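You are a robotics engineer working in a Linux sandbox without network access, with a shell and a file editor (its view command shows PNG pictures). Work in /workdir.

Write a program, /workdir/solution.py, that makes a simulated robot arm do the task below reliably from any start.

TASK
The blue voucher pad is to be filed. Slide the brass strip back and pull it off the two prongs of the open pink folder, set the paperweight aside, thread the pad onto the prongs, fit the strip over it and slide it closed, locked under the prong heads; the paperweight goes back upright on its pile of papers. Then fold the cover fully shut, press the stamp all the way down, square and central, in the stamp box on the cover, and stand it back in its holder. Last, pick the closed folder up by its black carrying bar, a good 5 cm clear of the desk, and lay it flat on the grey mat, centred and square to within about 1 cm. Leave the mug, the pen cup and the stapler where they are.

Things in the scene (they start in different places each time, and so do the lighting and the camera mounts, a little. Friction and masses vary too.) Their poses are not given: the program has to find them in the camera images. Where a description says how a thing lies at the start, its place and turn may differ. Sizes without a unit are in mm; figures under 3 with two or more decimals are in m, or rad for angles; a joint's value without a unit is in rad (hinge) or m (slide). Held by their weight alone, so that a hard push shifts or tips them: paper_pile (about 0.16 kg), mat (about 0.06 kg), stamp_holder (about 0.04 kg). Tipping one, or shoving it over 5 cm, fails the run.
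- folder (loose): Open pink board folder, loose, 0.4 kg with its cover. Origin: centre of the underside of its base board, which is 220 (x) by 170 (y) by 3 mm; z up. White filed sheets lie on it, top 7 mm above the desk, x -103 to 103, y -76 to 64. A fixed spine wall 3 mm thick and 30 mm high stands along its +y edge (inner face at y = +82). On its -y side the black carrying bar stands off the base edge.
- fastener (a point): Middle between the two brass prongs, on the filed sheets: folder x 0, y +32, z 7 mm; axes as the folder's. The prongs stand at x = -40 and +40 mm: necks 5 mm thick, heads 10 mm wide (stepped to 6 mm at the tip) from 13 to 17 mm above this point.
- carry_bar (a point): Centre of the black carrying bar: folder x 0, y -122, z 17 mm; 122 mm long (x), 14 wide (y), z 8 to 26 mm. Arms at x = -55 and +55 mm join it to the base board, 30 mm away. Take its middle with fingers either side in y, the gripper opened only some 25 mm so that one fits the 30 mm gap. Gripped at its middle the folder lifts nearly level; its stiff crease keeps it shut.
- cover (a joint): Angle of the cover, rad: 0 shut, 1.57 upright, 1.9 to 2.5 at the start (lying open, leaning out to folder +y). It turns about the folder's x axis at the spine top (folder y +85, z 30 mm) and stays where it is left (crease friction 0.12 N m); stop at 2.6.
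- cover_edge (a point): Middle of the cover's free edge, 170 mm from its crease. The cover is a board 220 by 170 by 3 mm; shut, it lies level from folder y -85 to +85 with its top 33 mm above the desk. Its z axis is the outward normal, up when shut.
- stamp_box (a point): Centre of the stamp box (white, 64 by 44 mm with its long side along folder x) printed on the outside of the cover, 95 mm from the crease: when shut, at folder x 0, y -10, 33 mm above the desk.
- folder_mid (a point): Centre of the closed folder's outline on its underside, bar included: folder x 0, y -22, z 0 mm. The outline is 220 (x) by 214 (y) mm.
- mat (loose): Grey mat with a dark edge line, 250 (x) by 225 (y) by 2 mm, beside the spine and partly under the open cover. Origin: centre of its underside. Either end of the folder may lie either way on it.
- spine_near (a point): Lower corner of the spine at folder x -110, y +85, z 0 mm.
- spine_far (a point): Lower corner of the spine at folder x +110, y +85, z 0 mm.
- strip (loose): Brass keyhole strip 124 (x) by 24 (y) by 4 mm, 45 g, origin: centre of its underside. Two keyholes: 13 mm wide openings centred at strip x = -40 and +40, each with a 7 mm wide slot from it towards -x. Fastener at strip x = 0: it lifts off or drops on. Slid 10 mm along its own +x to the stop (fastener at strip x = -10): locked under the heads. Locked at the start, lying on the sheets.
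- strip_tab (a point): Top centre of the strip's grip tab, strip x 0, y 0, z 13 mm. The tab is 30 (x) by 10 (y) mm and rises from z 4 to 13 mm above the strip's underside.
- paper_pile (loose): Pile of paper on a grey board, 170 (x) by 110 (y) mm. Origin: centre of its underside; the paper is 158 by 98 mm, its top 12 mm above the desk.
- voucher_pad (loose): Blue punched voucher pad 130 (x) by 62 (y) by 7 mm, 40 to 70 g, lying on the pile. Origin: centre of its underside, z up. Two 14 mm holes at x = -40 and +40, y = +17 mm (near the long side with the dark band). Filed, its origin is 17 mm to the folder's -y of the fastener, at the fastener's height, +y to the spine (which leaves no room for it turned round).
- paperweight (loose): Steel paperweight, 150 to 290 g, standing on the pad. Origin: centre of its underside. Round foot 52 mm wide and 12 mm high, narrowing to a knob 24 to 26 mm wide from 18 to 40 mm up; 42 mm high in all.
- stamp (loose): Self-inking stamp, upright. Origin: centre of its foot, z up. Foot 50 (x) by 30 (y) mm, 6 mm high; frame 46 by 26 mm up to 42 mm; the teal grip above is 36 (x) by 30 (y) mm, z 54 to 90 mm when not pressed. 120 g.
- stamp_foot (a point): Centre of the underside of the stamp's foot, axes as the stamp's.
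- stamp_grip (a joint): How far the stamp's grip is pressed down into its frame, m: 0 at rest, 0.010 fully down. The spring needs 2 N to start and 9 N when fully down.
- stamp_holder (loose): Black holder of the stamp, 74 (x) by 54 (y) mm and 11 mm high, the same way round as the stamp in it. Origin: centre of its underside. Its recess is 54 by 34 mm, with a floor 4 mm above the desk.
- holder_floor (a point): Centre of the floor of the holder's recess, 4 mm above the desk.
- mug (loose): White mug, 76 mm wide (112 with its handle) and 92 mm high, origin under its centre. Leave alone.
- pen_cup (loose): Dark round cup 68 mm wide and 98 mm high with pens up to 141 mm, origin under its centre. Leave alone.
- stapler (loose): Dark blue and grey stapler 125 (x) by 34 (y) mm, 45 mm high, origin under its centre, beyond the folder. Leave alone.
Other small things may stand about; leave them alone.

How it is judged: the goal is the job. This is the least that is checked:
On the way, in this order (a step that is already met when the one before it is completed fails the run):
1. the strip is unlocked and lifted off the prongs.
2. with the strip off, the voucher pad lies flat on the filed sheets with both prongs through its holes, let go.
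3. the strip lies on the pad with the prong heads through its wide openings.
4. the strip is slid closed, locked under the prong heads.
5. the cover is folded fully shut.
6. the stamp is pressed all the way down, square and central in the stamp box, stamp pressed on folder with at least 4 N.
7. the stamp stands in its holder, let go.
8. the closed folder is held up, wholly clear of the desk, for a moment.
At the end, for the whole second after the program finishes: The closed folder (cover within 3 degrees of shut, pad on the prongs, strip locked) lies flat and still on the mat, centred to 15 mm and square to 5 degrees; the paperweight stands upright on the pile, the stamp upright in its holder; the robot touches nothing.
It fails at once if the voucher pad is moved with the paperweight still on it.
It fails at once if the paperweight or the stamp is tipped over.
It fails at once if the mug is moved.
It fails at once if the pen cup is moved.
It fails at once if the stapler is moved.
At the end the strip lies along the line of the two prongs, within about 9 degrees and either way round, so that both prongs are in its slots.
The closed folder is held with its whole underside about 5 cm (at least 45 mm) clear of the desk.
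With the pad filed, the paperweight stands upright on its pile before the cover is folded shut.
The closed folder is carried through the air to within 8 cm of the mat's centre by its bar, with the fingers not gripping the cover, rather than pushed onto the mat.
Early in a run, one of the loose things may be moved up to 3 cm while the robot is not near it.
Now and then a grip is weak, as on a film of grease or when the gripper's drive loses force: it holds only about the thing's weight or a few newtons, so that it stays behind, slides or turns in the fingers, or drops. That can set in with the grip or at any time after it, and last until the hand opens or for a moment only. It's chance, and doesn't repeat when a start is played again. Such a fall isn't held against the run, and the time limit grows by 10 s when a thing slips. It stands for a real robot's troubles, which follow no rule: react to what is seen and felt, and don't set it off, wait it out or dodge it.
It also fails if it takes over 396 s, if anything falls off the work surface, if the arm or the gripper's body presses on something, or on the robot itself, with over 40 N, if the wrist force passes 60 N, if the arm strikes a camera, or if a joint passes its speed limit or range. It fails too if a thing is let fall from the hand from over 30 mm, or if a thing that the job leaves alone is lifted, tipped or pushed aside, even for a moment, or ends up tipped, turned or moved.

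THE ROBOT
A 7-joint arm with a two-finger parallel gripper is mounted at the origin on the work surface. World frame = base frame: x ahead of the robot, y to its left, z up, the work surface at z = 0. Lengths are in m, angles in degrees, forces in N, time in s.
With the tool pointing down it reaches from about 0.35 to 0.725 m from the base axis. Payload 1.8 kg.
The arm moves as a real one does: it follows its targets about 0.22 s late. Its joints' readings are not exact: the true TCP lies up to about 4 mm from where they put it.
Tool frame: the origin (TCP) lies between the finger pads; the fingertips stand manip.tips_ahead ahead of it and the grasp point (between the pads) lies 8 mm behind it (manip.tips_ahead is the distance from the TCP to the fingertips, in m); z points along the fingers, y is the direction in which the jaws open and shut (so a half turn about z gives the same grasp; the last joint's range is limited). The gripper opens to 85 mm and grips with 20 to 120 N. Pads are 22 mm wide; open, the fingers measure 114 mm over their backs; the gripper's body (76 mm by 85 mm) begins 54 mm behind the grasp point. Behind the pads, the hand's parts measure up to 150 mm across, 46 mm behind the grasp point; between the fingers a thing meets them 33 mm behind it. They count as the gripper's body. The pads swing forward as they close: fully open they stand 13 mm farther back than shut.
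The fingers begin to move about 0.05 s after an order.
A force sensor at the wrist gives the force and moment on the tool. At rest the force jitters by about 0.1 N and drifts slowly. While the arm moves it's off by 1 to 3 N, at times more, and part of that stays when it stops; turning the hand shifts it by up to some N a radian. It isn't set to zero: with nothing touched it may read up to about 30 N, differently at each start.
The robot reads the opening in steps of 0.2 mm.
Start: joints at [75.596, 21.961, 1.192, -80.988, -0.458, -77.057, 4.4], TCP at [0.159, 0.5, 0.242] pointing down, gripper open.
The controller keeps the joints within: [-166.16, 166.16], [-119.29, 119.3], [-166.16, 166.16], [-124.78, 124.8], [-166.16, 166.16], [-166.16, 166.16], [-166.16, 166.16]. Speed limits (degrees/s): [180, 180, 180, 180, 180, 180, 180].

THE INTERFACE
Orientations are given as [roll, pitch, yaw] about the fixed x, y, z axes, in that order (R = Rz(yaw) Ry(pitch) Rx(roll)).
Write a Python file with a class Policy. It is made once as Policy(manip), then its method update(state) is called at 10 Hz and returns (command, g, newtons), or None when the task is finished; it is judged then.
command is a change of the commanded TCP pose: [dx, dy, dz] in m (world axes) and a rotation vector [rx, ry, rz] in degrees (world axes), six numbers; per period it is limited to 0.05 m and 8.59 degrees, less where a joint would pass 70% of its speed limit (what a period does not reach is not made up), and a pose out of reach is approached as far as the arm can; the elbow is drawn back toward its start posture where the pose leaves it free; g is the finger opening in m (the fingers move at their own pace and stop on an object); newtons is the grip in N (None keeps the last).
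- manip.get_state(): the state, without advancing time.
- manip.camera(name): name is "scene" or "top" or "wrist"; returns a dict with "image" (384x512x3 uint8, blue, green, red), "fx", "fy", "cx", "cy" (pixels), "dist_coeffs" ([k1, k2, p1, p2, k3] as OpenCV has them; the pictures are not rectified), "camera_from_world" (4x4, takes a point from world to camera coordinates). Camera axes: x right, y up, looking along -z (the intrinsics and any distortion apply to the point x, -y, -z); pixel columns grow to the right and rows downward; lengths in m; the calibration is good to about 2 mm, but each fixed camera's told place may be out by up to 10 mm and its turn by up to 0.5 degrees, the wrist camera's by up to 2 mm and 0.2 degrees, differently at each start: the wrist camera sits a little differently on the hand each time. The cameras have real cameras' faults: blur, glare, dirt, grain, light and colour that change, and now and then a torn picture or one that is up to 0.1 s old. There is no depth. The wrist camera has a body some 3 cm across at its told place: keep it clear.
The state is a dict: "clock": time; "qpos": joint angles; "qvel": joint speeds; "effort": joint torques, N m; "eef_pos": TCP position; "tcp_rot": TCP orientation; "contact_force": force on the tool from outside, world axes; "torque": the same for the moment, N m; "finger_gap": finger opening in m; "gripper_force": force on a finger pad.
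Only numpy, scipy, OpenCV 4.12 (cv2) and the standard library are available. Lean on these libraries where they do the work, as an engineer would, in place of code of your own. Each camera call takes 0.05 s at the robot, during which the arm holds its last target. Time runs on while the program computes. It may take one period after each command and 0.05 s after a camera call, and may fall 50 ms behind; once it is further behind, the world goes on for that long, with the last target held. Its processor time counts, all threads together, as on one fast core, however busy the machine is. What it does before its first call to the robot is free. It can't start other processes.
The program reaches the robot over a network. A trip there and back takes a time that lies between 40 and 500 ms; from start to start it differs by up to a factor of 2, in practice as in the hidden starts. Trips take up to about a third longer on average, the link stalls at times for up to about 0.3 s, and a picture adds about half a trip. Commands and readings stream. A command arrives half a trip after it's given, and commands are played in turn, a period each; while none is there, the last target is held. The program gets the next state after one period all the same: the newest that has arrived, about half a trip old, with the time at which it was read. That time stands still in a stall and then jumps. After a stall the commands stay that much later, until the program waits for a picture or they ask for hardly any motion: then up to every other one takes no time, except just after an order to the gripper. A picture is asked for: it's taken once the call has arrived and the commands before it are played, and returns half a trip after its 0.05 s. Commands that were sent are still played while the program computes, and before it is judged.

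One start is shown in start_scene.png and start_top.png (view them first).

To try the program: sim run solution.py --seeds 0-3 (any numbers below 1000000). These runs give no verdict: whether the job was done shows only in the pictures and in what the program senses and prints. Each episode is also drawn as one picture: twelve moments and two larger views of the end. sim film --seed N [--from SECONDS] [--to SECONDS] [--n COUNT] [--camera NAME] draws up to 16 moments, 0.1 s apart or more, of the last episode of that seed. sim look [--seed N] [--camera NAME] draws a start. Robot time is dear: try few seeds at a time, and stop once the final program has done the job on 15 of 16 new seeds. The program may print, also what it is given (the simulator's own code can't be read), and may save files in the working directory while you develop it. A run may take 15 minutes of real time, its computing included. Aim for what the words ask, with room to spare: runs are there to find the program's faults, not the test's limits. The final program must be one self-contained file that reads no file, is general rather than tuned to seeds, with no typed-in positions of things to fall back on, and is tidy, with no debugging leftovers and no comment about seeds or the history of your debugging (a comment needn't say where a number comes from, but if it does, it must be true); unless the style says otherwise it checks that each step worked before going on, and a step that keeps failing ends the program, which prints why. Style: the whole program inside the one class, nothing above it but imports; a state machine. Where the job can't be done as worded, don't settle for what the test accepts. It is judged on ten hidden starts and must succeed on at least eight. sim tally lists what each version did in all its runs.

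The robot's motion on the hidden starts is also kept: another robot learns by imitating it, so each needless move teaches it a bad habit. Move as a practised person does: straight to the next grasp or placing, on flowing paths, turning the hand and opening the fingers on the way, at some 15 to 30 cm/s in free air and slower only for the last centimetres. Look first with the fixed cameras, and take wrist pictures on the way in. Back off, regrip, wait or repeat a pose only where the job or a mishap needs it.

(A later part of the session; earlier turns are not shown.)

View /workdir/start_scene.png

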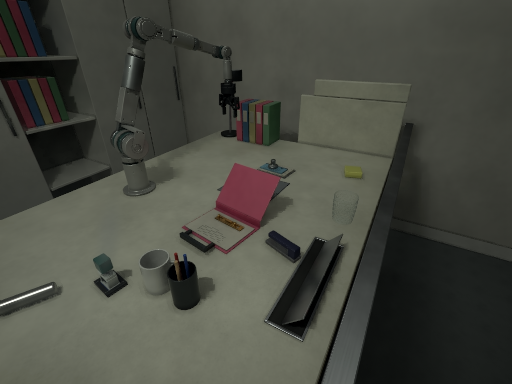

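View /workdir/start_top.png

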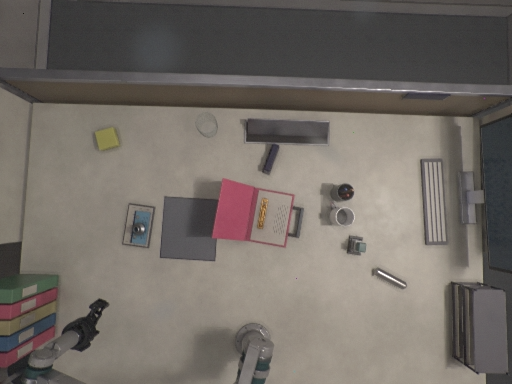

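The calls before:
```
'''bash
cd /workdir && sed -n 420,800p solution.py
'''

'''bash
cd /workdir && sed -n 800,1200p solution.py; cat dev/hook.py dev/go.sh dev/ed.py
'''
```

```text
                                 blend=.3)
            if (yield from self.creep(goal + max(depth - .008, .001) * self.UP, .025, 5, wait=False)):
                yield from self.creep(goal, .025, 5, lead=.009)
            if self.actual[2] < goal[2] + .002:
                return
            print(f"{self.state['clock']:.1f} s: the {self.wanted} caught on the way down")
            yield from self.move((goal + (depth + .012) * self.UP, self.SLOW), blend=.3)
        raise self.Trouble(f"the {self.wanted} does not go down into place")

    def shift_weight(self, place):
        """Carry the paperweight low to a place and stand it there."""
        goal = self.hand + [*(place - self.carried()[:3]), 0, 0, 0]
        height = self.hand[2] - self.carried()[2] + self.poses["pile"][2] + (.035 if self.filed else .042)
        yield from self.move((self.at_height(self.hand, height), .1), (self.at_height(goal, height), self.MEDIUM),
                             (goal + .015 * self.UP, .1), (goal + .001 * self.UP, .04), blend=.5)
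        yield from self.release()

    def carry_stamp(self, seat):
        """Carry the stamp to a little above a seat."""
        yield from self.travel(self.hand_for(seat) + .03 * self.UP, rise=.025, hang=-self.held[2], speed=.2)

    def push_pose(self, angle, lean):
        """Hand pose with the shut fingertips on the outside of the cover, near its edge.

        They rub outward on the way up and inward on the way down, which holds the folder back.
        """
        radial, normal = np.array([0, -np.cos(angle), np.sin(angle)]), np.array([0, np.sin(angle), np.cos(angle)])
        roll = -lean * np.interp(angle, (0, 1.9), (.4, 1))
        radius = np.interp(angle, (.25, 1.5, 1.75, 2.7), (.125, .157, .157, .14))
        stand_off = .003 + .008 * np.sin(min(abs(angle + roll), np.pi / 2))
        tip = np.array([0, .085, .03]) + radius * radial + stand_off * normal
        frame = self.compose(self.poses["folder"], np.array([*tip, 0, 0, roll]))
        return self.outward(self.compose(frame, self.level([0, 0, self.tips(0)])))

    def folder_hangs(self):
        """Whether the wrist feels the folder's whole weight, and its moment about the bar."""
        load = self.wrench - self.tare
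        moment = -load[3:] @ self.turn(self.carried())[:, 0]
        return moment > .33 and self.state["finger_gap"] < self.held_gap + .002

    def bar_grasp(self):
        """Hand pose on the bar: upright at its middle, or leaning along it to keep off a neighbour."""
        folder, grasp, obstacles = self.poses["folder"], self.GRASPS["folder"], self.neighbours()
        fingers = [(0, s * y, z, r) for s in (-1, 1) for y, z, r in (
            (.018, 0, .012), (.022, .02, .014), (.036, .04, .014), (.045, .055, .009), (.052, .069, .009),
            (.059, .083, .009), (.045, .091, .01))]
        balls = np.array(fingers + [(0, 0, .105, .043), (0, 0, .14, .043), (.083, 0, .13, .024), (.055, 0, .14, .024)])
        options = []
        for shift in (0, -.01, .01, -.02, .02):
            for pitch in np.radians([0, -10, 10, -18, 18, -26, 26, -34, 34]):
                centre = np.add(grasp.tips, [shift, 0, .011 + .003 * abs(np.sin(pitch))])
                pose = self.outward(self.compose(folder, np.array([*centre, 0, pitch, 0])))
                at_mat = self.compose(self.on_mat(), self.relative(folder, pose))
                points = self.at(pose, balls[:, :3])
                aside = np.linalg.norm(points[:, None, :2] - obstacles[:, :2], axis=2) - obstacles[:, 2]
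                room = np.hypot(np.maximum(aside, 0), np.maximum(points[:, 2:] - obstacles[:, 3], 0)) - balls[:, 3:]
                if self.reachable(pose + .135 * self.UP) and self.reachable(at_mat + .13 * self.UP):
                    options.append((min(room.min(), .013) - .06 * abs(shift) - .003 * abs(pitch), room.min(), pose))
        self.require(options, "the bar or the mat is out of reach")
        _, room, pose = max(options, key=lambda option: option[0])
        self.require(room > .002, "there is no room for the hand at the bar")
        return pose

    # ================================================================ what is where

    def carried(self):
        return self.compose(self.hand, self.held)

    def hand_for(self, pose):
        """The hand pose that puts the held thing at a pose."""
        return self.compose(pose, self.relative(self.held, np.zeros(6)))

    def strip_pose(self, point):
        """The held strip along the line of the prongs, at a point of the folder."""
        return self.aligned(self.compose(self.poses["folder"], self.level(point)), self.carried())

    def on_prongs(self, spot):
        """Whether a strip at this pose in the folder's frame is down on both prongs."""
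        return (abs(spot[0]) < .015 and abs(spot[1] - .032) < .005 and abs(self.wrap(spot[3], np.pi)) < .1
                and spot[2] < (.0175 if self.filed else .012))

    def pad_in_place(self):
        spot = self.relative(self.poses["folder"], self.poses["pad"])
        return np.hypot(spot[0], spot[1] - .015) < .006 and abs(spot[3]) < .13 and .003 < spot[2] < .0105

    def pad_yaw(self):
        """The hand's yaw on the pad, such that it faces outward when the pad is filed."""
        pad, folder = self.poses["pad"], self.poses["folder"]
        yaw = pad[3] + self.facing(folder) - folder[3]
        return yaw if abs(self.wrap(yaw - np.arctan2(pad[1], pad[0]))) < 2.6 else yaw + np.pi

    def on_mat(self):
        """The folder's pose when it lies centred on the mat."""
        folder = self.poses["folder"]
        return self.compose(self.aligned(self.poses["mat"], folder), self.level([0, .022, .002]))

    def surface(self, pose):
        """Height of what lies under the wanted thing at a pose."""
        def over(name, half_x, half_y):
            spot = self.relative(self.poses[name], pose)
            return name != self.wanted and abs(spot[0]) < half_x and abs(spot[1]) < half_y

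        if over("pad", .065, .031) and self.cover:
            return self.poses["pad"][2] + .007
        if over("pile", .085, .055):
            return self.poses["pile"][2] + .012
        if over("folder", .11, .085):
            return self.poses["folder"][2] + (.007 if self.cover else .033)
        if "holder" in self.poses and over("holder", .02, .02):
            return self.poses["holder"][2] + .004
        return self.poses["pile" if self.wanted == "weight" else "folder"][2]

    def neighbours(self):
        """The tall things on the desk as upright cylinders: x, y, radius, top."""
        parts = {"pen cup": [(0, .034, .098), (0, .036, .141)], "mug": [(0, .038, .092), (.047, .012, .08), (.064, .012, .08)],
                 "stamp": [(-.008, .018, .091), (.008, .018, .091)], "weight": [(0, .026, .042)]}
        return np.array([(*self.at(self.poses[name], [x, 0, 0])[:2], radius, self.poses[name][2] + top)
                         for name in parts if name in self.poses and (name != self.wanted or self.held is None)
                         for x, radius, top in parts[name]]).reshape(-1, 4)

    def cover_points(self, angle, xs, radii):
        """Points on the cover in the folder's frame."""
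        return np.array([(x, .085 - r * np.cos(angle), .03 + r * np.sin(angle)) for x in xs for r in radii])

    def folder_solid(self, folder):
        base = self.corners((-.125, .125), (-.135, .09), [0])
        return self.at(folder, np.vstack([base, self.cover_points(self.cover, (-.125, .125), (0, .185))]))

    # ================================================================ motion

    def sense(self, state):
        self.state = state
        turn = Rotation.from_euler("xyz", state["tcp_rot"], degrees=True).as_matrix() @ self.FLIP
        self.actual = self.pose_of(state["eef_pos"], turn)
        self.wrench = np.concatenate([state["contact_force"], state["torque"]])

    def command(self, pose):
        """One period toward a pose; notices when the held thing leaves the fingers."""
        turn = Rotation.from_matrix(self.turn(pose) @ self.turn(self.hand).T).as_rotvec(degrees=True)
        change, self.hand = np.concatenate([pose[:3] - self.hand[:3], turn]), pose.copy()
        yield change, self.gap, self.newtons
        if self.held is not None and self.state["finger_gap"] < self.held_gap - .004:
            lost, self.held = self.compose(self.actual, self.held), None
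            self.poses[self.wanted] = self.level([*lost[:2], self.surface(lost)], lost[3])
            self.fell = lost[2] > .075 and self.wanted != "folder"
            raise self.Trouble(f"the {self.wanted} has slipped out of the fingers")
        if self.held is not None and self.state["finger_gap"] > self.held_gap + .005:
            self.held_gap = self.state["finger_gap"]
            self.require(self.wanted != "folder", "the folder has prised the fingers open")

    def hold(self, periods):
        for _ in range(periods):
            yield from self.command(self.hand)

    def move(self, *legs, blend=.6, gap=None):
        """Flow through (pose, speed) legs with rounded corners, taking the opening `gap` after the first."""
        poses, times = [self.unwound(self.hand)], [0.0]
        for pose, speed in legs:
            poses.append(self.unwound(pose))
            change = poses[-1] - poses[-2]
            duration = max(np.linalg.norm(change[:3]) / speed, np.linalg.norm(change[3:]) / self.TURN_RATE)
            times.append(times[-1] + duration + 1e-6)
        window = np.hanning(int(blend * 100) + 1)
        clock = np.arange(-blend, times[-1] + blend + self.PERIOD, .01)
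        path = np.stack([np.convolve(np.interp(clock, times, axis), window / window.sum(), "valid")
                         for axis in np.transpose(poses)], axis=1)
        for tick, pose in enumerate(path[10::10]):
            if gap is not None and (tick + 1) * self.PERIOD > times[1] + blend / 2:
                self.gap = gap
            yield from self.command(pose)
        self.gap = self.gap if gap is None else gap

    def travel(self, goal, gap=None, rise=0.0, hang=.011, radius=.035, speed=FAST, then=(), avoid_cover=True):
        """Go to a goal by the lowest arch that clears things; the load hangs `hang` under the TCP."""
        start, goal = self.unwound(self.hand + rise * self.UP), self.unwound(goal)
        line = start + np.linspace(0, 1, 41)[:, None] * (goal - start)
        obstacles = self.neighbours()
        if avoid_cover:
            cover = self.at(self.poses["folder"], self.cover_points(self.cover, np.linspace(-.1, .1, 7), np.linspace(0, .17, 7)))
            obstacles = np.vstack([obstacles, np.insert(cover, 2, .01, axis=1)])
        room = np.linalg.norm(line[:, None, :2] - obstacles[:, :2], axis=2) - obstacles[:, 2]
        floor = np.maximum(line[:, 2], hang + .06 if np.linalg.norm(goal[:2] - start[:2]) > .16 else 0)
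        for reach, below in ((radius, hang), (.07, -.045), (.1, -.11)):
            floor = np.maximum(floor, np.max((room < reach + .02) * (obstacles[:, 3] + below + .03), axis=1, initial=0))
        line[:, 2], arch = floor, [0]
        while arch[-1] < len(line) - 1:
            slopes = (floor[arch[-1] + 1:] - floor[arch[-1]]) / np.arange(1, len(line) - arch[-1])
            arch.append(len(line) - 1 - np.argmax(slopes[::-1] > slopes.max() - 1e-9))
        legs = [(line[0], self.MEDIUM)] + [(line[i], speed) for i in arch[1:]]
        if floor[-1] > goal[2] + 1e-6:
            legs.append((goal, self.MEDIUM))
        yield from self.move(*legs, *then, gap=gap)

    def creep(self, goal, speed, limit, lead=.006, wait=True):
        """Go down to a goal, never more than `lead` below the measured height; False if a force stops it."""
        start, goal = self.unwound(self.hand), self.unwound(goal)
        length, done, waited = start[2] - goal[2], 0.0, 0
        while waited < 10:
            if self.wrench[2] - self.tare[2] > limit:
                return False
            reached = start[2] - self.actual[2]
            if done >= length and (reached > length - .0015 or not wait):
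                break
            step = np.clip(min(length, reached + lead) - done, 0, speed * self.PERIOD)
            done, waited = done + step + 1e-9, 0 if step > 1e-5 else waited + 1
            yield from self.command(start + (goal - start) * min(1.0, done / length))
        return True

    def settle(self, tolerance):
        """Wait, for a second at most, until the hand is measured to have arrived."""
        for _ in range(10):
            if np.linalg.norm(self.actual[:3] - self.hand[:3]) < tolerance:
                break
            yield from self.hold(1)

    def trim(self):
        """With the hand at rest in free air: zero the force, and correct the account of the commanded pose."""
        self.sense(self.manip.get_state())
        self.tare = self.wrench.copy()
        error = self.unwound(self.actual) - self.unwound(self.hand)
        self.trims = 1 if np.linalg.norm(error[:3]) > .004 else self.trims + 1
        self.hand = self.hand + error / min(self.trims, 6)

    def reachable(self, pose):
        """Whether the wrist, 0.365 m behind the TCP, is within the arm's span from the shoulder."""
        return .41 < np.linalg.norm(self.at(pose, [0, 0, .365]) - [0, 0, .273]) < .805

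    def tips(self, gap):
        """How far the fingertips stand ahead of the TCP; they swing on 57 mm links."""
        return self.manip.tips_ahead + np.sqrt(.057 ** 2 - (gap / 2 - .006) ** 2) - np.sqrt(.057 ** 2 - .006 ** 2)

    # ================================================================ sightings

    def calibrate_wrist(self):
        """Find where the wrist camera really sits from where it sees the open fingers."""
        view = self.develop(self.manip.camera("wrist"))
        self.sense(self.manip.get_state())
        self.told_mount = np.linalg.inv(self.frame_of(self.actual)) @ view.frame
        self.place_camera(view, self.told_mount)
        shift, quality = self.fit(view, self.outlines["fingers"], np.zeros(6), [.002] * 3 + [0] * 3, (8, 5, 3, 3))
        self.require(quality > .8, "the fingers do not show clearly in the wrist picture")
        self.mount = self.frame_of(-shift) @ self.told_mount

    def look(self):
        """Wrist picture with the hand at rest."""
        yield from self.hold(3)
        view = self.develop(self.manip.camera("wrist"))
        self.sense(self.manip.get_state())
        hand = view.frame @ np.linalg.inv(self.told_mount)
        self.place_camera(view, hand @ self.mount)
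        view.hand = self.pose_of(hand[:3, 3], hand[:3, :3])
        return self.masked(view, *[self.at(view.hand, solid) for solid in self.hand_solids(self.state["finger_gap"])])

    def observe(self, measure, camera="wrist", touching=False):
        """Apply a measurement to a fresh picture, taking another if it does not work out."""
        for tries_left in (2, 1, 0):
            view = (yield from self.look()) if camera == "wrist" else self.develop(self.manip.camera(camera))
            try:
                result = measure(view)
                break
            except self.Trouble:
                if not tries_left:
                    raise
        if camera == "wrist" and not touching:
            self.trim()
        return result

    def see_start(self, view):
        folder = self.find_open_folder(view)
        self.cover = self.find_cover(view, folder, 1.8)
        view = self.masked(view, self.folder_solid(folder))
        pad = self.discover(view, "pad", self.BLUE, .025, .012)
        pile = self.locate(view, "pile", self.level([*pad[:2], 0], pad[3]), .03, .3, step=.003, least=.35)
        self.aside = self.free_place(view, pile)
        strip = self.compose(folder, self.level([0, .032, .007]))
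        self.poses.update(folder=folder, strip=strip, pile=pile, pad=pad, weight=pad + .007 * self.UP)

    def see(self, view, name, radius, swing=0.0, outline=None, **options):
        """Update a thing's pose from a picture."""
        guess = self.poses[name]
        self.poses[name] = self.locate(view, outline or name, guess, radius, swing, **options)
        self.unsure.discard(name)
        return self.poses[name]

    def see_astray(self, view, name):
        """Sight a pad or strip that has slipped, and may lie flat or be propped up on something."""
        pose = self.see(view, name, .05, .5, depth=.006, tilt=.1 if name == "pad" else .03)
        rest = self.surface(pose)
        if pose[2] < rest + .002 and np.abs(pose[4:]).max() < .04:
            self.poses[name] = self.level([*pose[:2], rest], pose[3])
            self.see(view, name, 0)

    def see_open_folder(self, view, radius, swing):
        """Update the folder's pose, and with it that of the things that lie on it."""
        before = self.poses["folder"]
        after = self.see(view, "folder", radius, swing, "open folder", depth=.005)
        for name in ("strip", "pad"):
            spot = self.relative(before, self.poses[name])
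            if abs(spot[0]) < .11 and abs(spot[1]) < .085:
                self.poses[name] = self.compose(after, spot)
        return after

    def see_strip(self, view):
        """Sight the folder and the strip; returns whether the pad lies filed."""
        folder = self.see_open_folder(view, .05, .15)
        if "strip" in self.unsure:
            self.see_astray(view, "strip")
        else:
            strip = self.see(view, "strip", .016, step=.002)
            spot = self.relative(folder, strip)
            if not self.filed and self.on_prongs(spot) and abs(abs(spot[0]) - .01) < .0015:
                side = np.sign(spot[0])
                self.poses["strip"] = self.compose(folder, self.level([.01 * side, .032, .007], np.arccos(side)))
        if self.filed:
            self.see(view, "pad", .01, depth=.004, step=.002, least=.4)
        return self.filed and self.pad_in_place()

    def see_held(self, view, spread, slips=()):
        """Update the held thing's pose in the hand; `slips` are other poses to try if it has moved."""
        outline, local = self.outlines[self.wanted], SimpleNamespace(**vars(view))
        self.place_camera(local, self.mount)
        held, quality = self.fit(local, outline, self.held, spread)
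        if quality < .6:
            guess = self.scan(local, outline, [self.held, *slips], (.002 if self.wanted == "stamp" else .012, 0), .001)[0]
            slipped = self.fit(local, outline, guess, spread)
            if slipped[1] > max(quality + .2, .6):
                held, quality = slipped
                print(f"{self.state['clock']:.1f} s: the {self.wanted} has shifted in the fingers")
        self.require(quality > .42, f"the {self.wanted} is not where it should be in the fingers")
        self.held = held
        return self.compose(view.hand, held)

    def see_fastener(self, view):
        """Sight the held pad or strip and the folder under it in one picture."""
        pad = self.wanted == "pad"
        pose = self.see_held(view, [.004, .0002, .001, .002, .01, 0] if pad else [.004, .0001, .0002, .001, .004, 0])
        half = np.array([.067, .033] if pad else [.064, .014])
        solid = self.corners((-half[0], half[0]), (-half[1], half[1]), (0, .008))
        self.see_open_folder(self.masked(view, self.at(pose, solid)), .035 if pad else .008, .1 if pad else 0)

    def see_weight(self, view):
        if not self.filed and "weight" not in self.unsure:
            before = self.poses["pad"]
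            pad = self.see(view, "pad", .055, .2, depth=.003)
            guess = self.compose(pad, self.relative(before, self.poses["pile"]))
            self.poses["pile"] = self.locate(view, "pile", guess, .012, .05, depth=.002, step=.002, least=.3)
            pad[2] = (pad[2] + 3 * (self.poses["pile"][2] + .012)) / 4
            self.poses["weight"] = pad + .007 * self.UP
        self.see(view, "weight", .045, step=.002, least=.35)
        if abs(self.surface(self.poses["weight"]) - self.poses["weight"][2]) > .003:
            self.poses["weight"][2] = self.surface(self.poses["weight"])
            self.see(view, "weight", .016, step=.002, least=.35)

    def see_desk(self, view):
        """From above: the cover's angle, and the stamp and the cups relative to the folder."""
        folder = self.poses["folder"]
        seen = self.locate(view, "open folder", self.level([*folder[:2], 0], folder[3]), .04, .1, least=.4)
        self.cover = self.find_cover(view, seen, .5 if "stamp" in self.poses else 1.8)
        if "stamp" in self.poses:
            return
        view = self.masked(view, self.folder_solid(seen),
                           self.at(seen, self.corners((-.5, .5), (.1, .9), [0])))
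        found = {"holder": self.discover(view, "stamp from above", self.TEAL, .009, 0, top=.085)}
        view = self.masked(view, self.at(found["holder"], self.corners((-.035, .035), (-.025, .025), (0, .07))))
        middle = self.level(self.at(seen, [0, -.35, 0]))
        found["pen cup"] = self.locate(view, "pen cup", middle, .33, step=.006, least=.4)
        view = self.masked(view, self.at(found["pen cup"], self.outlines["pen cup"][:, :3]))
        found["mug"] = self.find_mug(view, middle, .3)
        for name, pose in found.items():
            self.poses[name] = self.compose(folder, self.relative(seen, pose))
        self.poses["holder"] = self.outward(self.poses["holder"])
        self.poses["stamp"] = self.poses["holder"] + .004 * self.UP

    def see_stamp(self, view):
        if "stamp" in self.unsure:
            self.poses["stamp"] = self.at_height(self.outward(self.poses["stamp"]), self.surface(self.poses["stamp"]))
            self.see(view, "stamp", .04, .3, step=.002)
        else:
            self.poses["stamp"] = self.see(view, "holder", .045, .3, "stamp in holder", step=.002) + .004 * self.UP

    def see_mat(self, view):
```

```text
    def see_mat(self, view):
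        """From above: that the cover is shut, and where the mat lies relative to the folder."""
        folder, outline = self.poses["folder"], self.outlines["mat"]
        seen = self.locate(view, "shut folder", self.level([*folder[:2], 0], folder[3]), .05, .15, least=.6)
        view = self.masked(view, self.at(seen, self.corners((-.115, .115), (-.135, .088), (0, .033))))
        middle = self.level(self.at(seen, [0, .27, 0]))
        rough = self.scan(view, outline, self.turned(middle, self.ALL_TURNS[::2] / 2), .23, .01)[0]
        guess = self.scan(view, outline, self.turned(rough, np.add.outer([0, np.pi / 2], np.arange(-2, 3) * .04).ravel()),
                          .028, .004)[0]
        self.mat_spot = self.relative(seen, self.locate(view, "mat", guess, 0, least=.65))
        self.poses["mat"] = self.compose(folder, self.mat_spot)

    def see_shut_folder(self, view, radius, swing):
        return self.see(view, "folder", radius, swing, "shut folder", depth=.0002, least=.4)

    def see_stamp_in_hand(self, view):
        """Sight the held stamp; returns the view of what it leaves uncovered."""
        slides = [self.held + slide * self.UP for slide in np.arange(-.024, .016, .001)]
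        pose = self.see_held(view, [.0015, 0, .0008, 0, 0, 0], slides)
        return self.masked(view, self.at(pose, self.corners((-.027, .027), (-.017, .017), (0, .09))))

    def see_stamp_over_cover(self, view):
        folder = self.see_shut_folder(self.see_stamp_in_hand(view), .04, .15)
        self.poses["mat"] = self.compose(folder, self.mat_spot)

    def see_stamp_over_holder(self, view):
        view = self.see_stamp_in_hand(view)
        pose, quality = self.fit(view, self.outlines["holder"], self.poses["holder"], [.002, .002, 0, .02, 0, 0], (5, 3, 3))
        if quality > .6:
            self.poses["holder"] = pose
        else:
            self.see(view, "holder", .02, .2, step=.002)

    def see_bar(self, view):
        """Sight the shut folder and whichever of its tall neighbours are in view."""
        unsure = "folder" in self.unsure
        self.see_shut_folder(view, .1 if unsure else .02, .4 if unsure else .05)
        guess = self.scan(view, self.outlines["pen cup"], [self.poses["pen cup"]], .01, .002)[0]
        cup, quality = self.fit(view, self.outlines["pen cup"], guess, [.005, .005, 0, 0, 0, 0])
        if quality > .7:
            self.poses["pen cup"] = cup

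    def see_result(self, view):
        folder = self.see_shut_folder(view, .02, .1)
        view = self.masked(view, self.at(folder, self.corners((-.112, .112), (-.087, .087), (0, .033))),
                           self.at(folder, self.corners((-.064, .064), (-.132, -.085), (0, .027))))
        pose, quality = self.fit(view, self.outlines["mat"], self.poses["mat"], [.01, .01, 0, .05, 0, 0], (14, 8, 4, 3))
        if quality > .6:
            self.poses["mat"] = pose

    def find_open_folder(self, view):
        """The folder from above: its white sheets lie on the side away from the pinkest place, the cover."""
        pink = self.peaks(view, self.PINK, .06, .02)[0]
        guess = self.scan(view, self.outlines["open folder"], self.turned(self.level([*pink[:2], 0]), self.ALL_TURNS[::2] / 2),
                          .19, .009)[0]
        if self.relative(guess, self.level(pink))[1] < 0:
            guess[3] += np.pi
        return self.locate(view, "open folder", guess, .02, .08)

    def find_cover(self, view, folder, least):
        """The cover angle at which its outline lies best on the edge of the pink."""
        angles, scores = np.arange(least, 2.62, .025), []
        for angle in angles:
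            a, b, c, d = self.cover_points(angle, (-.11, .11), (.03, .17))
            outline = np.vstack([self.line(a, b, (-1, 0, 0), self.PINK, count=6), self.line(c, d, (1, 0, 0), self.PINK, count=6),
                                 self.line(b, d, b - a, self.PINK, count=14)])
            _, pixels, normals = self.silhouette(view, outline, folder)
            inside, outside = (self.sample(view.image, (pixels + k * normals)[:, None]) @ self.PINK for k in (-1.2, 1.2))
            scores.append(np.mean(inside - outside))
        self.require(max(scores) > .04, "the cover is not to be seen")
        return angles[np.argmax(scores)]

    def find_mug(self, view, guess, radius):
        """The white mug: its rim and its handle show as thin bright lines, and nothing in it is dark."""
        grey = np.log(cv2.GaussianBlur(view.image.mean(axis=2), (0, 0), .5) + .05)
        lines = np.tanh(cv2.morphologyEx(grey, cv2.MORPH_TOPHAT, np.ones((3, 3))) / .08) * view.clear
        ticks = np.arange(-radius, radius, .004)
        places = guess[:3] + self.corners(ticks, ticks, [0.0])
        places = places[np.hypot(places[:, 0], places[:, 1]) < .85]
        rings = [self.project(view, self.ring(0, 0, .092, r, self.ANY)[:, None, :3] + places) for r in (.028, .036, .044)]
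        inner, rim, outer = (self.sample(grey, ring) for ring in rings)
        scores = np.mean(np.tanh((rim - inner) / .04) + np.tanh((rim - outer) / .04)
                         + 2 * self.sample(lines, rings[1]) - 3 * (inner < np.log(.45)), axis=0)
        place = places[scores.argmax()]
        handle = self.corners(np.linspace(.046, .068, 7), [0], [.075])
        handles = np.array([self.at(self.level(place, turn), handle) for turn in self.ALL_TURNS])
        return self.level(place, self.ALL_TURNS[self.sample(lines, self.project(view, handles)).mean(axis=1).argmax()])

    def free_place(self, view, pile):
        """A patch of bare desk close to the pile, in the pile's frame."""
        grey = cv2.GaussianBlur(view.image.mean(axis=2), (0, 0), 1.0)
        disc = np.vstack([self.ring(0, 0, 0, radius, self.ANY)[:, :3] for radius in (.01, .02, .03, .04, .048)])
        places = [(x, y, 0) for x in (-.05, 0, .05) for y in (-.118, .118)]
        places += [(x, y, 0) for x in (-.148, .148) for y in (-.05, 0, .05)]

        def cost(place):
            world = self.at(pile, place)
            pixels = self.project(view, world + disc)[:, None]
            shades, hidden = self.sample(grey, pixels), not self.sample(view.clear, pixels, cv2.INTER_NEAREST).all()
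            out_of_reach = not .40 < np.hypot(*world[:2]) < .70
            return (np.ptp(shades) / shades.mean() + .5 * max(0, .85 - shades.mean()) + hidden + out_of_reach
                    + np.linalg.norm(place) + .2 * np.hypot(*world[:2]))

        return np.array(min(places, key=cost))

    # ================================================================ outline fitting

    def locate(self, view, outline, guess, radius, swing=0.0, depth=0.0, tilt=0.0, step=.004, least=.5):
        """Pose of an outline within `radius` and `swing` of a guess; `depth` and `tilt` free those too."""
        shape = self.outlines[outline]
        if radius:
            count = int(np.ceil(swing / .1))
            guess = self.scan(view, shape, self.turned(guess, np.linspace(-swing, swing, 2 * count + 1)), radius, step)[0]
        reaches = (3, 2, 2) if view.eye[2] > 1 else (8, 5, 3, 3)
        turn = 0 if outline in ("weight", "pen cup") else .1
        pose, quality = self.fit(view, shape, guess, [.01, .01, depth, turn, tilt, tilt], reaches)
        self.require(quality > least, f"the {outline} is not to be seen")
        return pose

    def discover(self, view, outline, colour, size, z, top=None, depth=0.0):
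        """Pose of a thing anywhere in view, starting from the patches of its colour."""
        found = [self.scan(view, self.outlines[outline], self.turned(self.level([*point[:2], z]), self.ALL_TURNS), 1.8 * size, .004)
                 for point in self.peaks(view, colour, size, top or z, 3)]
        return self.locate(view, outline, max(found, key=lambda result: result[1])[0], 0, depth=depth)

    def peaks(self, view, colour, size, z, count=1):
        """Middles of the strongest patches of a colour and size within the arm's reach."""
        image = cv2.GaussianBlur(view.image, (0, 0), .8)
        tint = image @ np.float32(colour) / (image.mean(axis=2) + .3) * view.clear
        sigma = size * view.lens[0, 0] / (view.eye[2] - z)
        tint = cv2.GaussianBlur(tint, (0, 0), sigma) - cv2.GaussianBlur(tint, (0, 0), 2 * sigma)
        rows, columns = np.indices(tint.shape)[:, ::2, ::2]
        rays = np.dstack([columns, rows, np.ones_like(rows)]) @ np.linalg.inv(view.matrix[:, :3]).T
        points = view.eye + rays * (z - view.eye[2]) / rays[..., 2:]
        reach = np.hypot(points[..., 0], points[..., 1])
        tint = np.where((reach > .3) & (reach < .8) & (points[..., 0] > .2) & (view.clear[::2, ::2] > 0), tint[::2, ::2], -1)
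        found = []
        for _ in range(count):
            found.append(points.reshape(-1, 3)[tint.argmax()])
            tint[np.linalg.norm(points - found[-1], axis=2) < 3 * size] = -1
        return found

    def scan(self, view, outline, guesses, radius, step):
        """Best pose, and its score, on a grid of shifts around each of the guesses."""
        outline = outline[::max(1, len(outline) // 48)]
        blur = max(.8, .55 * step * view.lens[0, 0] / np.linalg.norm(view.eye - guesses[0][:3]))
        image = cv2.GaussianBlur(view.image, (0, 0), blur)
        gain = view.clear[..., None] * np.float32(blur * 2.5 / 8 / .15)
        slopes = [cv2.Sobel(image, cv2.CV_32F, *axis) * gain for axis in ((1, 0), (0, 1))]
        colours, kinds = np.unique(outline[:, 9:12].astype("f4"), axis=0, return_inverse=True)
        fields = [np.dstack([s @ (c if c.any() else np.float32(self.DARK)) for s in slopes]) for c in colours]
        counts = np.round(np.broadcast_to(radius, 2) / step)
        shifts = self.corners(*[np.arange(-count, count + 1) * step for count in counts], [0.0])
        moved = (shifts @ view.matrix[:, :3].T).astype("f4")
        best, best_score = None, -np.inf
        for pose in guesses:
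            points, _, normals = self.silhouette(view, outline, pose)
            rays = (self.at(pose, points) @ view.matrix[:, :3].T + view.matrix[:, 3]).astype("f4")
            scores = np.zeros(len(shifts))
            for kind, (colour, field) in enumerate(zip(colours, fields)):
                rows = kinds.ravel() == kind
                u, v, w = (rays[rows, i, None] + moved[:, i] for i in range(3))
                slope = cv2.remap(field, u / w, v / w, cv2.INTER_LINEAR)
                across = normals[rows].astype("f4")
                fall = -slope[..., 0] * across[:, :1] - slope[..., 1] * across[:, 1:]
                if not colour.any():
                    fall = abs(fall) - abs(slope[..., 0] * across[:, 1:] - slope[..., 1] * across[:, :1])
                scores += (fall / (1 + abs(fall))).sum(axis=0) / len(outline)
            if scores.max() > best_score:
                best, best_score = pose + [*shifts[scores.argmax()], 0, 0, 0], scores.max()
        return best, best_score

    def edges(self, view, outline, pixels, normals, reach):
        """Offset in pixels from each outline point to the nearest strong edge, and its strength."""
        steps = np.arange(-reach - 3, reach + 3.1, .5)
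        spots = pixels[:, None] + normals[:, None] * steps[:, None]
        side = 1.5 * normals[:, None, ::-1] * [1, -1]
        profiles = sum(self.sample(view.image, spots + k * side) for k in (-1, 0, 1)) / 3
        slopes = 10 * gaussian_filter1d(profiles, 2.2, axis=1, order=1)[:, 6:-6]
        colours, steps = outline[:, None, 9:12], steps[6:-6]
        fall = np.where(colours.any(axis=2), -np.sum(slopes * colours, axis=2), .5 * np.linalg.norm(slopes, axis=2))
        before, here, after = fall[:, :-2], fall[:, 1:-1], fall[:, 2:]
        peaks = np.where((here >= before) & (here > after), here, 0)
        rows, pick = np.arange(len(fall)), np.argmax(peaks * np.exp(-(steps[1:-1] / reach) ** 2), axis=1)
        before, here, after = before[rows, pick], here[rows, pick], after[rows, pick]
        fraction = np.clip((after - before) / np.maximum(4 * here - 2 * before - 2 * after, 1e-9), -.5, .5)
        return steps[1 + pick] + .5 * fraction, peaks[rows, pick]

    def fit(self, view, outline, guess, spread, reaches=(6, 4, 3, 3)):
        """Robust fit of an outline to a picture; spread is the doubt in each of the guess's six values.

        Returns the pose and the share of the visible outline that lies on an edge.
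        """
        pose, spread = guess.copy(), np.asarray(spread, float)
        free = np.flatnonzero(spread)
        for reach in reaches:
            points, pixels, normals = self.silhouette(view, outline, pose)
            seen = self.sample(view.clear, pixels[:, None], cv2.INTER_NEAREST).ravel() > 0
            if seen.sum() < max(8, .2 * len(outline)):
                return pose, 0.0
            points, pixels, normals = points[seen], pixels[seen], normals[seen]
            offset, strength = self.edges(view, outline[seen], pixels, normals, reach)
            trust = np.clip(strength / .08 - .25, 0, 1)
            slopes = np.stack([np.sum((self.project(view, self.at(pose + 1e-5 * np.eye(6)[i], points)) - pixels)
                                      * normals, axis=1) / 1e-5 * spread[i] for i in free], axis=1)
            prior, change = (guess - pose)[free] / spread[free], np.zeros(len(free))
            for scale in np.linspace(reach / 2, max(.7, reach / 5), 5):
                weights = trust / (1 + ((offset - slopes @ change) / scale) ** 2) ** 2
                change = np.linalg.solve(slopes.T * weights @ slopes + np.eye(len(change)),
                                         slopes.T * weights @ offset + prior)
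            pose[free] += change * spread[free]
        return pose, float(np.mean((abs(offset - slopes @ change) < 1.5) & (trust > .2)))

    # ================================================================ pictures

    def develop(self, shot):
        """Rectified, white-balanced picture with its projection."""
        lens = np.array([[shot["fx"], 0, shot["cx"]], [0, shot["fy"], shot["cy"]], [0, 0, 1]])
        size = shot["image"].shape[1::-1]
        maps = cv2.initUndistortRectifyMap(lens, np.asarray(shot["dist_coeffs"]), None, lens, size, cv2.CV_32FC1)
        image = cv2.remap(shot["image"], *maps, cv2.INTER_LINEAR, borderMode=cv2.BORDER_REPLICATE).astype("f4")
        pixels = image[::6, ::6].reshape(-1, 3)
        pale = pixels[pixels[:, 2] < 1.45 * pixels[:, 1] + 1]
        white = np.median(pale[pale[:, 1] >= np.percentile(pale[:, 1], 60)], axis=0)
        clear = np.zeros(size[::-1], np.uint8)
        clear[5:-5, 5:-5] = 1
        view = SimpleNamespace(image=image / np.maximum(white, 1), lens=lens, clear=clear)
        self.place_camera(view, np.linalg.inv(shot["camera_from_world"]))
        return view

    @staticmethod
    def place_camera(view, frame):
        view.frame, view.eye = frame, frame[:3, 3]
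        view.matrix = view.lens @ np.diag([1., -1., -1.]) @ np.linalg.inv(frame)[:3]

    @staticmethod
    def project(view, points):
        rays = points @ view.matrix[:, :3].T + view.matrix[:, 3]
        return rays[..., :2] / np.maximum(rays[..., 2:], 1e-3)

    def masked(self, view, *solids):
        """The view with the convex solids (rows of world points) marked as hiding what is behind."""
        clear = view.clear.copy()
        for solid in solids:
            hull = cv2.convexHull(np.clip(self.project(view, solid), -3000, 3000).astype(np.int32))
            cv2.fillConvexPoly(clear, hull, 0)
        return SimpleNamespace(**{**vars(view), "clear": clear})

    def silhouette(self, view, outline, pose):
        """An outline's points as the camera sees them: own frame, pixels, outward pixel normals."""
        turn = self.turn(pose)
        points = outline[:, :3].copy()
        facing = np.sum(((view.eye - pose[:3]) @ turn - points) * outline[:, 6:9], axis=1) > 0
        points[:, 2] -= facing * outline[:, 12]
        world = points @ turn.T + pose[:3]
        pixels = self.project(view, world)
        along = self.project(view, world + 1e-3 * outline[:, 3:6] @ turn.T) - pixels
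        outward = self.project(view, world + 1e-3 * outline[:, 6:9] @ turn.T) - pixels
        normals = along[:, ::-1] * [1, -1] / (np.linalg.norm(along, axis=1, keepdims=True) + 1e-9)
        return points, pixels, normals * np.sign(np.sum(normals * outward, axis=1, keepdims=True))

    @staticmethod
    def sample(image, pixels, how=cv2.INTER_LINEAR):
        return cv2.remap(image, pixels.astype("f4"), None, how)

    # ================================================================ models
    # An outline has one row per edge point: position (3), direction along the edge (3),
    # outward direction (3), colour contrast (3), and the height of the side wall under it.

    def build_outlines(self):
        box, ring, line = self.box, self.ring, self.line
        holes = [ring(x, .017, .007, .007, self.BLUE, 0, 12, hole=True) for x in (-.04, .04)]
        holder = box((-.037, .037), (-.027, .027), .011, self.DARK)
        grip = box((-.017, .017), (-.0145, .0145), .088, self.TEAL, step=.003)
        stamp = np.vstack([  # as seen from its +x side
            box((-.025, .025), (-.014, .014), .006, self.ANY, .006, "E"),
            box((-.023, .023), (-.013, .013), .042, self.ANY, 0, "E"),
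            box((-.018, .0165), (-.013, .013), .054, self.DARK, 0, "E", .002),
            box((-.0165, .018), (-.0145, .0145), .088, np.add(self.TEAL, self.DARK) / 2, 0, "NSW", .002)])
        in_recess = .004 * np.eye(13)[2]
        fingers = [edge for s in (-1, 1) for edge in (
            line((.0088, s * .0436, .0024), (.0088, s * .0486, .0024), (1, 0, -1), self.DARK, count=6),
            line((.005, s * .0426, .0024), (-.007, s * .0426, .0024), (0, -s, 0), self.DARK),
            line((-.011, s * .0426, .0064), (-.011, s * .0426, .0244), (0, -s, 0), self.DARK))]
        return {
            "fingers": np.vstack(fingers),
            "open folder": np.vstack([
                box((-.103, .103), (-.076, .064), .007, self.PAPER, .004),
                box((-.11, .11), (-.085, .082), .003, self.PINK, .003, "SEW", .012)]),
            "shut folder": np.vstack([
                box((-.11, .11), (-.085, .085), .033, self.PINK, .003, step=.008),
                box((-.031, .031), (-.031, .011), .033, self.PAPER, step=.005)]),
            "strip": box((-.062, .062), (-.012, .012), .004, self.BRASS, .004, step=.004),
            "pad": np.vstack([
                box((-.065, .065), (-.031, .031), .007, self.BLUE, 0, "S", .005),
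                box((-.065, .065), (-.031, .024), .007, self.BLUE, 0, "EW", .004),
                box((-.065, .065), (-.031, .031), .007, self.DARK, 0, "N", .005), *holes]),
            "pile": np.vstack([box((-.085, .085), (-.055, .055), .003, self.DARK, .003, step=.01),
                               box((-.079, .079), (-.049, .049), .012, self.PAPER, 0, step=.01)]),
            "weight": np.vstack([ring(0, 0, .011, .026, self.ANY, .011, 40), ring(0, 0, .039, .013, self.ANY, 0, 20)]),
            "stamp": stamp,
            "stamp grip": grip,
            "holder": holder,
            "stamp in holder": np.vstack([box((-.037, .037), (-.027, .027), .011, self.DARK, 0, "NSE"), stamp + in_recess]),
            "stamp from above": np.vstack([holder, grip + in_recess]),
            "mat": box((-.125, .125), (-.1125, .1125), .002, self.DARK, step=.01),
            "pen cup": ring(0, 0, .098, .034, self.DARK, .098, 32),
        }

    def hand_solids(self, gap):
        """What the hand hides from its camera, as convex solids in the hand's frame."""
        tip, inner, solids = -self.tips(gap), gap / 2 - .001, [self.corners((-.014, .014), (-.04, .04), (.062, .07))]
        for s in (-1, 1):
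            solids += [self.corners((-.012, .012), (s * inner, s * (inner + .016)), (tip, tip + .04)),
                       np.vstack([self.corners((-.016, .016), (s * inner, s * (inner + .028)), [tip + .038]),
                                  self.corners((-.016, .016), (s * .012, s * .072), [.068])])]
        return solids

    @staticmethod
    def line(start, end, outward, colour, wall=0.0, count=10):
        start, end = np.array(start, float), np.array(end, float)
        along = (end - start) / np.linalg.norm(end - start)
        return np.array([[*(start + (end - start) * u), *along, *outward, *colour, wall]
                         for u in np.linspace(.07, .93, count)])

    @classmethod
    def box(cls, x, y, z, colour, wall=0.0, sides="NSEW", step=.006):
        """Top edges of a box; N is its +y side and E its +x side."""
        ends = {"N": ((x[0], y[1], z), (x[1], y[1], z), (0, 1, 0)),
                "S": ((x[0], y[0], z), (x[1], y[0], z), (0, -1, 0)),
                "E": ((x[1], y[0], z), (x[1], y[1], z), (1, 0, 0)),
                "W": ((x[0], y[0], z), (x[0], y[1], z), (-1, 0, 0))}
        return np.vstack([cls.line(*ends[s], colour, wall, max(
            8, int(np.linalg.norm(np.subtract(*ends[s][:2])) / step))) for s in sides])

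    @staticmethod
    def ring(x, y, z, radius, colour, wall=0.0, count=24, hole=False):
        sign = -1 if hole else 1
        angles = np.linspace(0, 2 * np.pi, count, endpoint=False)
        return np.array([[x + radius * c, y + radius * s, z, -s, c, 0, sign * c, sign * s, 0, *colour, wall]
                         for c, s in zip(np.cos(angles), np.sin(angles))])

    @staticmethod
    def corners(x, y, z):
        return np.stack(np.meshgrid(x, y, z, indexing="ij"), axis=-1).reshape(-1, 3)

    # ================================================================ poses

    @staticmethod
    def level(point, yaw=0.0):
        return np.array([*point, yaw, 0.0, 0.0])

    @staticmethod
    def turned(pose, turns):
        return [pose + [0, 0, 0, turn, 0, 0] for turn in turns]

    @staticmethod
    def at_height(pose, z):
        return np.array([*pose[:2], z, *pose[3:]])

    @staticmethod
    def wrap(angle, period=2 * np.pi):
        return (angle + period / 2) % period - period / 2

    @staticmethod
    def turn(pose):
        return Rotation.from_euler("ZYX", pose[3:]).as_matrix()

    @staticmethod
    def pose_of(point, turn):
        return np.concatenate([point, Rotation.from_matrix(turn).as_euler("ZYX")])

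    def frame_of(self, pose):
        return np.vstack([np.column_stack([self.turn(pose), pose[:3]]), [0, 0, 0, 1]])

    def at(self, pose, points):
        """World position of a point, or of rows of points, given in a pose's own frame."""
        return np.asarray(points, float) @ self.turn(pose).T + pose[:3]

    def compose(self, base, pose):
        return self.pose_of(self.at(base, pose[:3]), self.turn(base) @ self.turn(pose))

    def relative(self, base, pose):
        return self.pose_of((pose[:3] - base[:3]) @ self.turn(base), self.turn(base).T @ self.turn(pose))

    def aligned(self, pose, like):
        """A pose, or the same turned half round, whichever heads more nearly as `like` does."""
        return pose if np.cos(pose[3] - like[3]) >= 0 else self.compose(pose, self.level([0, 0, 0], np.pi))

    def facing(self, pose):
        """A thing's yaw, or its opposite, whichever points away from the robot."""
        outward = np.arctan2(pose[1], pose[0])
        return outward + self.wrap(pose[3] - outward, np.pi)

    def outward(self, pose):
        """A pose, or the same turned half round, whichever heads away from the robot."""
        return self.aligned(pose, self.level(pose[:3], self.facing(pose)))

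    def unwound(self, pose):
        """A hand pose with its yaw counted within the last joint's range."""
        outward = np.arctan2(pose[1], pose[0])


import pickle, time
Base = Policy
class Policy(Base):
    def __init__(self, manip):
        self.L=[]; self.V=[]; self.name=''; self.id='%d'%(time.time()*1000%1e9)
        super().__init__(manip)
        for k,(f,r) in list(self.states.items()): self.states[k]=(self.wrapped(k,f),r)
    def wrapped(self,k,f):
        def g():
            self.name=k; self.marks=getattr(self,'marks',[])+[(k,round(self.state['clock'],1))]
            return (yield from f())
        return g
    def develop(self, shot):
        v=super().develop(shot); v.id=len(self.V)
        self.V.append(dict(shot=shot,name=self.name,t=self.state['clock'],fits=[],poses={k:p.copy() for k,p in self.poses.items()},held=None if self.held is None else self.held.copy(),cmd=self.hand.copy(),mount=self.mount,told=self.told_mount,gap=self.state['finger_gap'],cover=self.cover,filed=self.filed,unsure=set(self.unsure),wanted=self.wanted))
        return v
    def fit(self, view, outline, guess, *a, **k):
        r=super().fit(view,outline,guess,*a,**k)
        n=[k for k,o in self.outlines.items() if o is outline]
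        self.V[view.id]['fits'].append((n[0] if n else '?',guess.copy(),r[0].copy(),r[1],view.frame.copy(),np.packbits(view.clear)))
        return r
    def update(self, state):
        try: r=super().update(state)
        except Exception:
            import traceback; print(traceback.format_exc()); r=None
        self.L.append(dict(name=self.name,s=dict(state),cmd=self.hand.copy(),act=self.actual.copy(),gap=self.gap,tare=self.tare,held=self.held is not None))
        if r is None:
            self.V and [self.develop(self.manip.camera('top'))]
            w=[];prev=False
            for l in self.L:
                k=l['held'] and l['s']['gripper_force']<12
                if k and not prev: w.append([l['name'],round(l['s']['clock'],1),0,round(l['s']['gripper_force'],1)])
                if k: w[-1][2]+=1; w[-1][3]=round(max(0,l['s']['gripper_force']),1) if w[-1][2]<4 else w[-1][3]
                prev=k
            print('WEAK',w)
            pickle.dump((self.L,self.V),open('data/run_%s.pkl'%self.id,'wb')); print('RUN',self.id,' '.join('%s@%s'%m for m in self.marks))
        return r
#!/bin/bash
cd /workdir; cat solution.py dev/hook.py ${2:-/dev/null} > dev/logged.py; sim run dev/logged.py --seeds $1 | tee -a dev/runs.log
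class Ed:
    def __init__(s): s.t=open('/workdir/solution.py').read()
    def r(s,a,b):
        assert s.t.count(a)==1,(s.t.count(a),a); s.t=s.t.replace(a,b)
    def m(s,name,new):
        import re
        a=s.t.index('    def %s('%name); m=re.search(r'\n(?=    (def |@|# ====))',s.t[a+5:]); b=a+5+m.end() if m else len(s.t)
        s.t=s.t[:a]+(new.strip('\n')+'\n\n' if new else '')+s.t[b:]
    def w(s): open('/workdir/solution.py','w').write(s.t.rstrip()+'\n')
```

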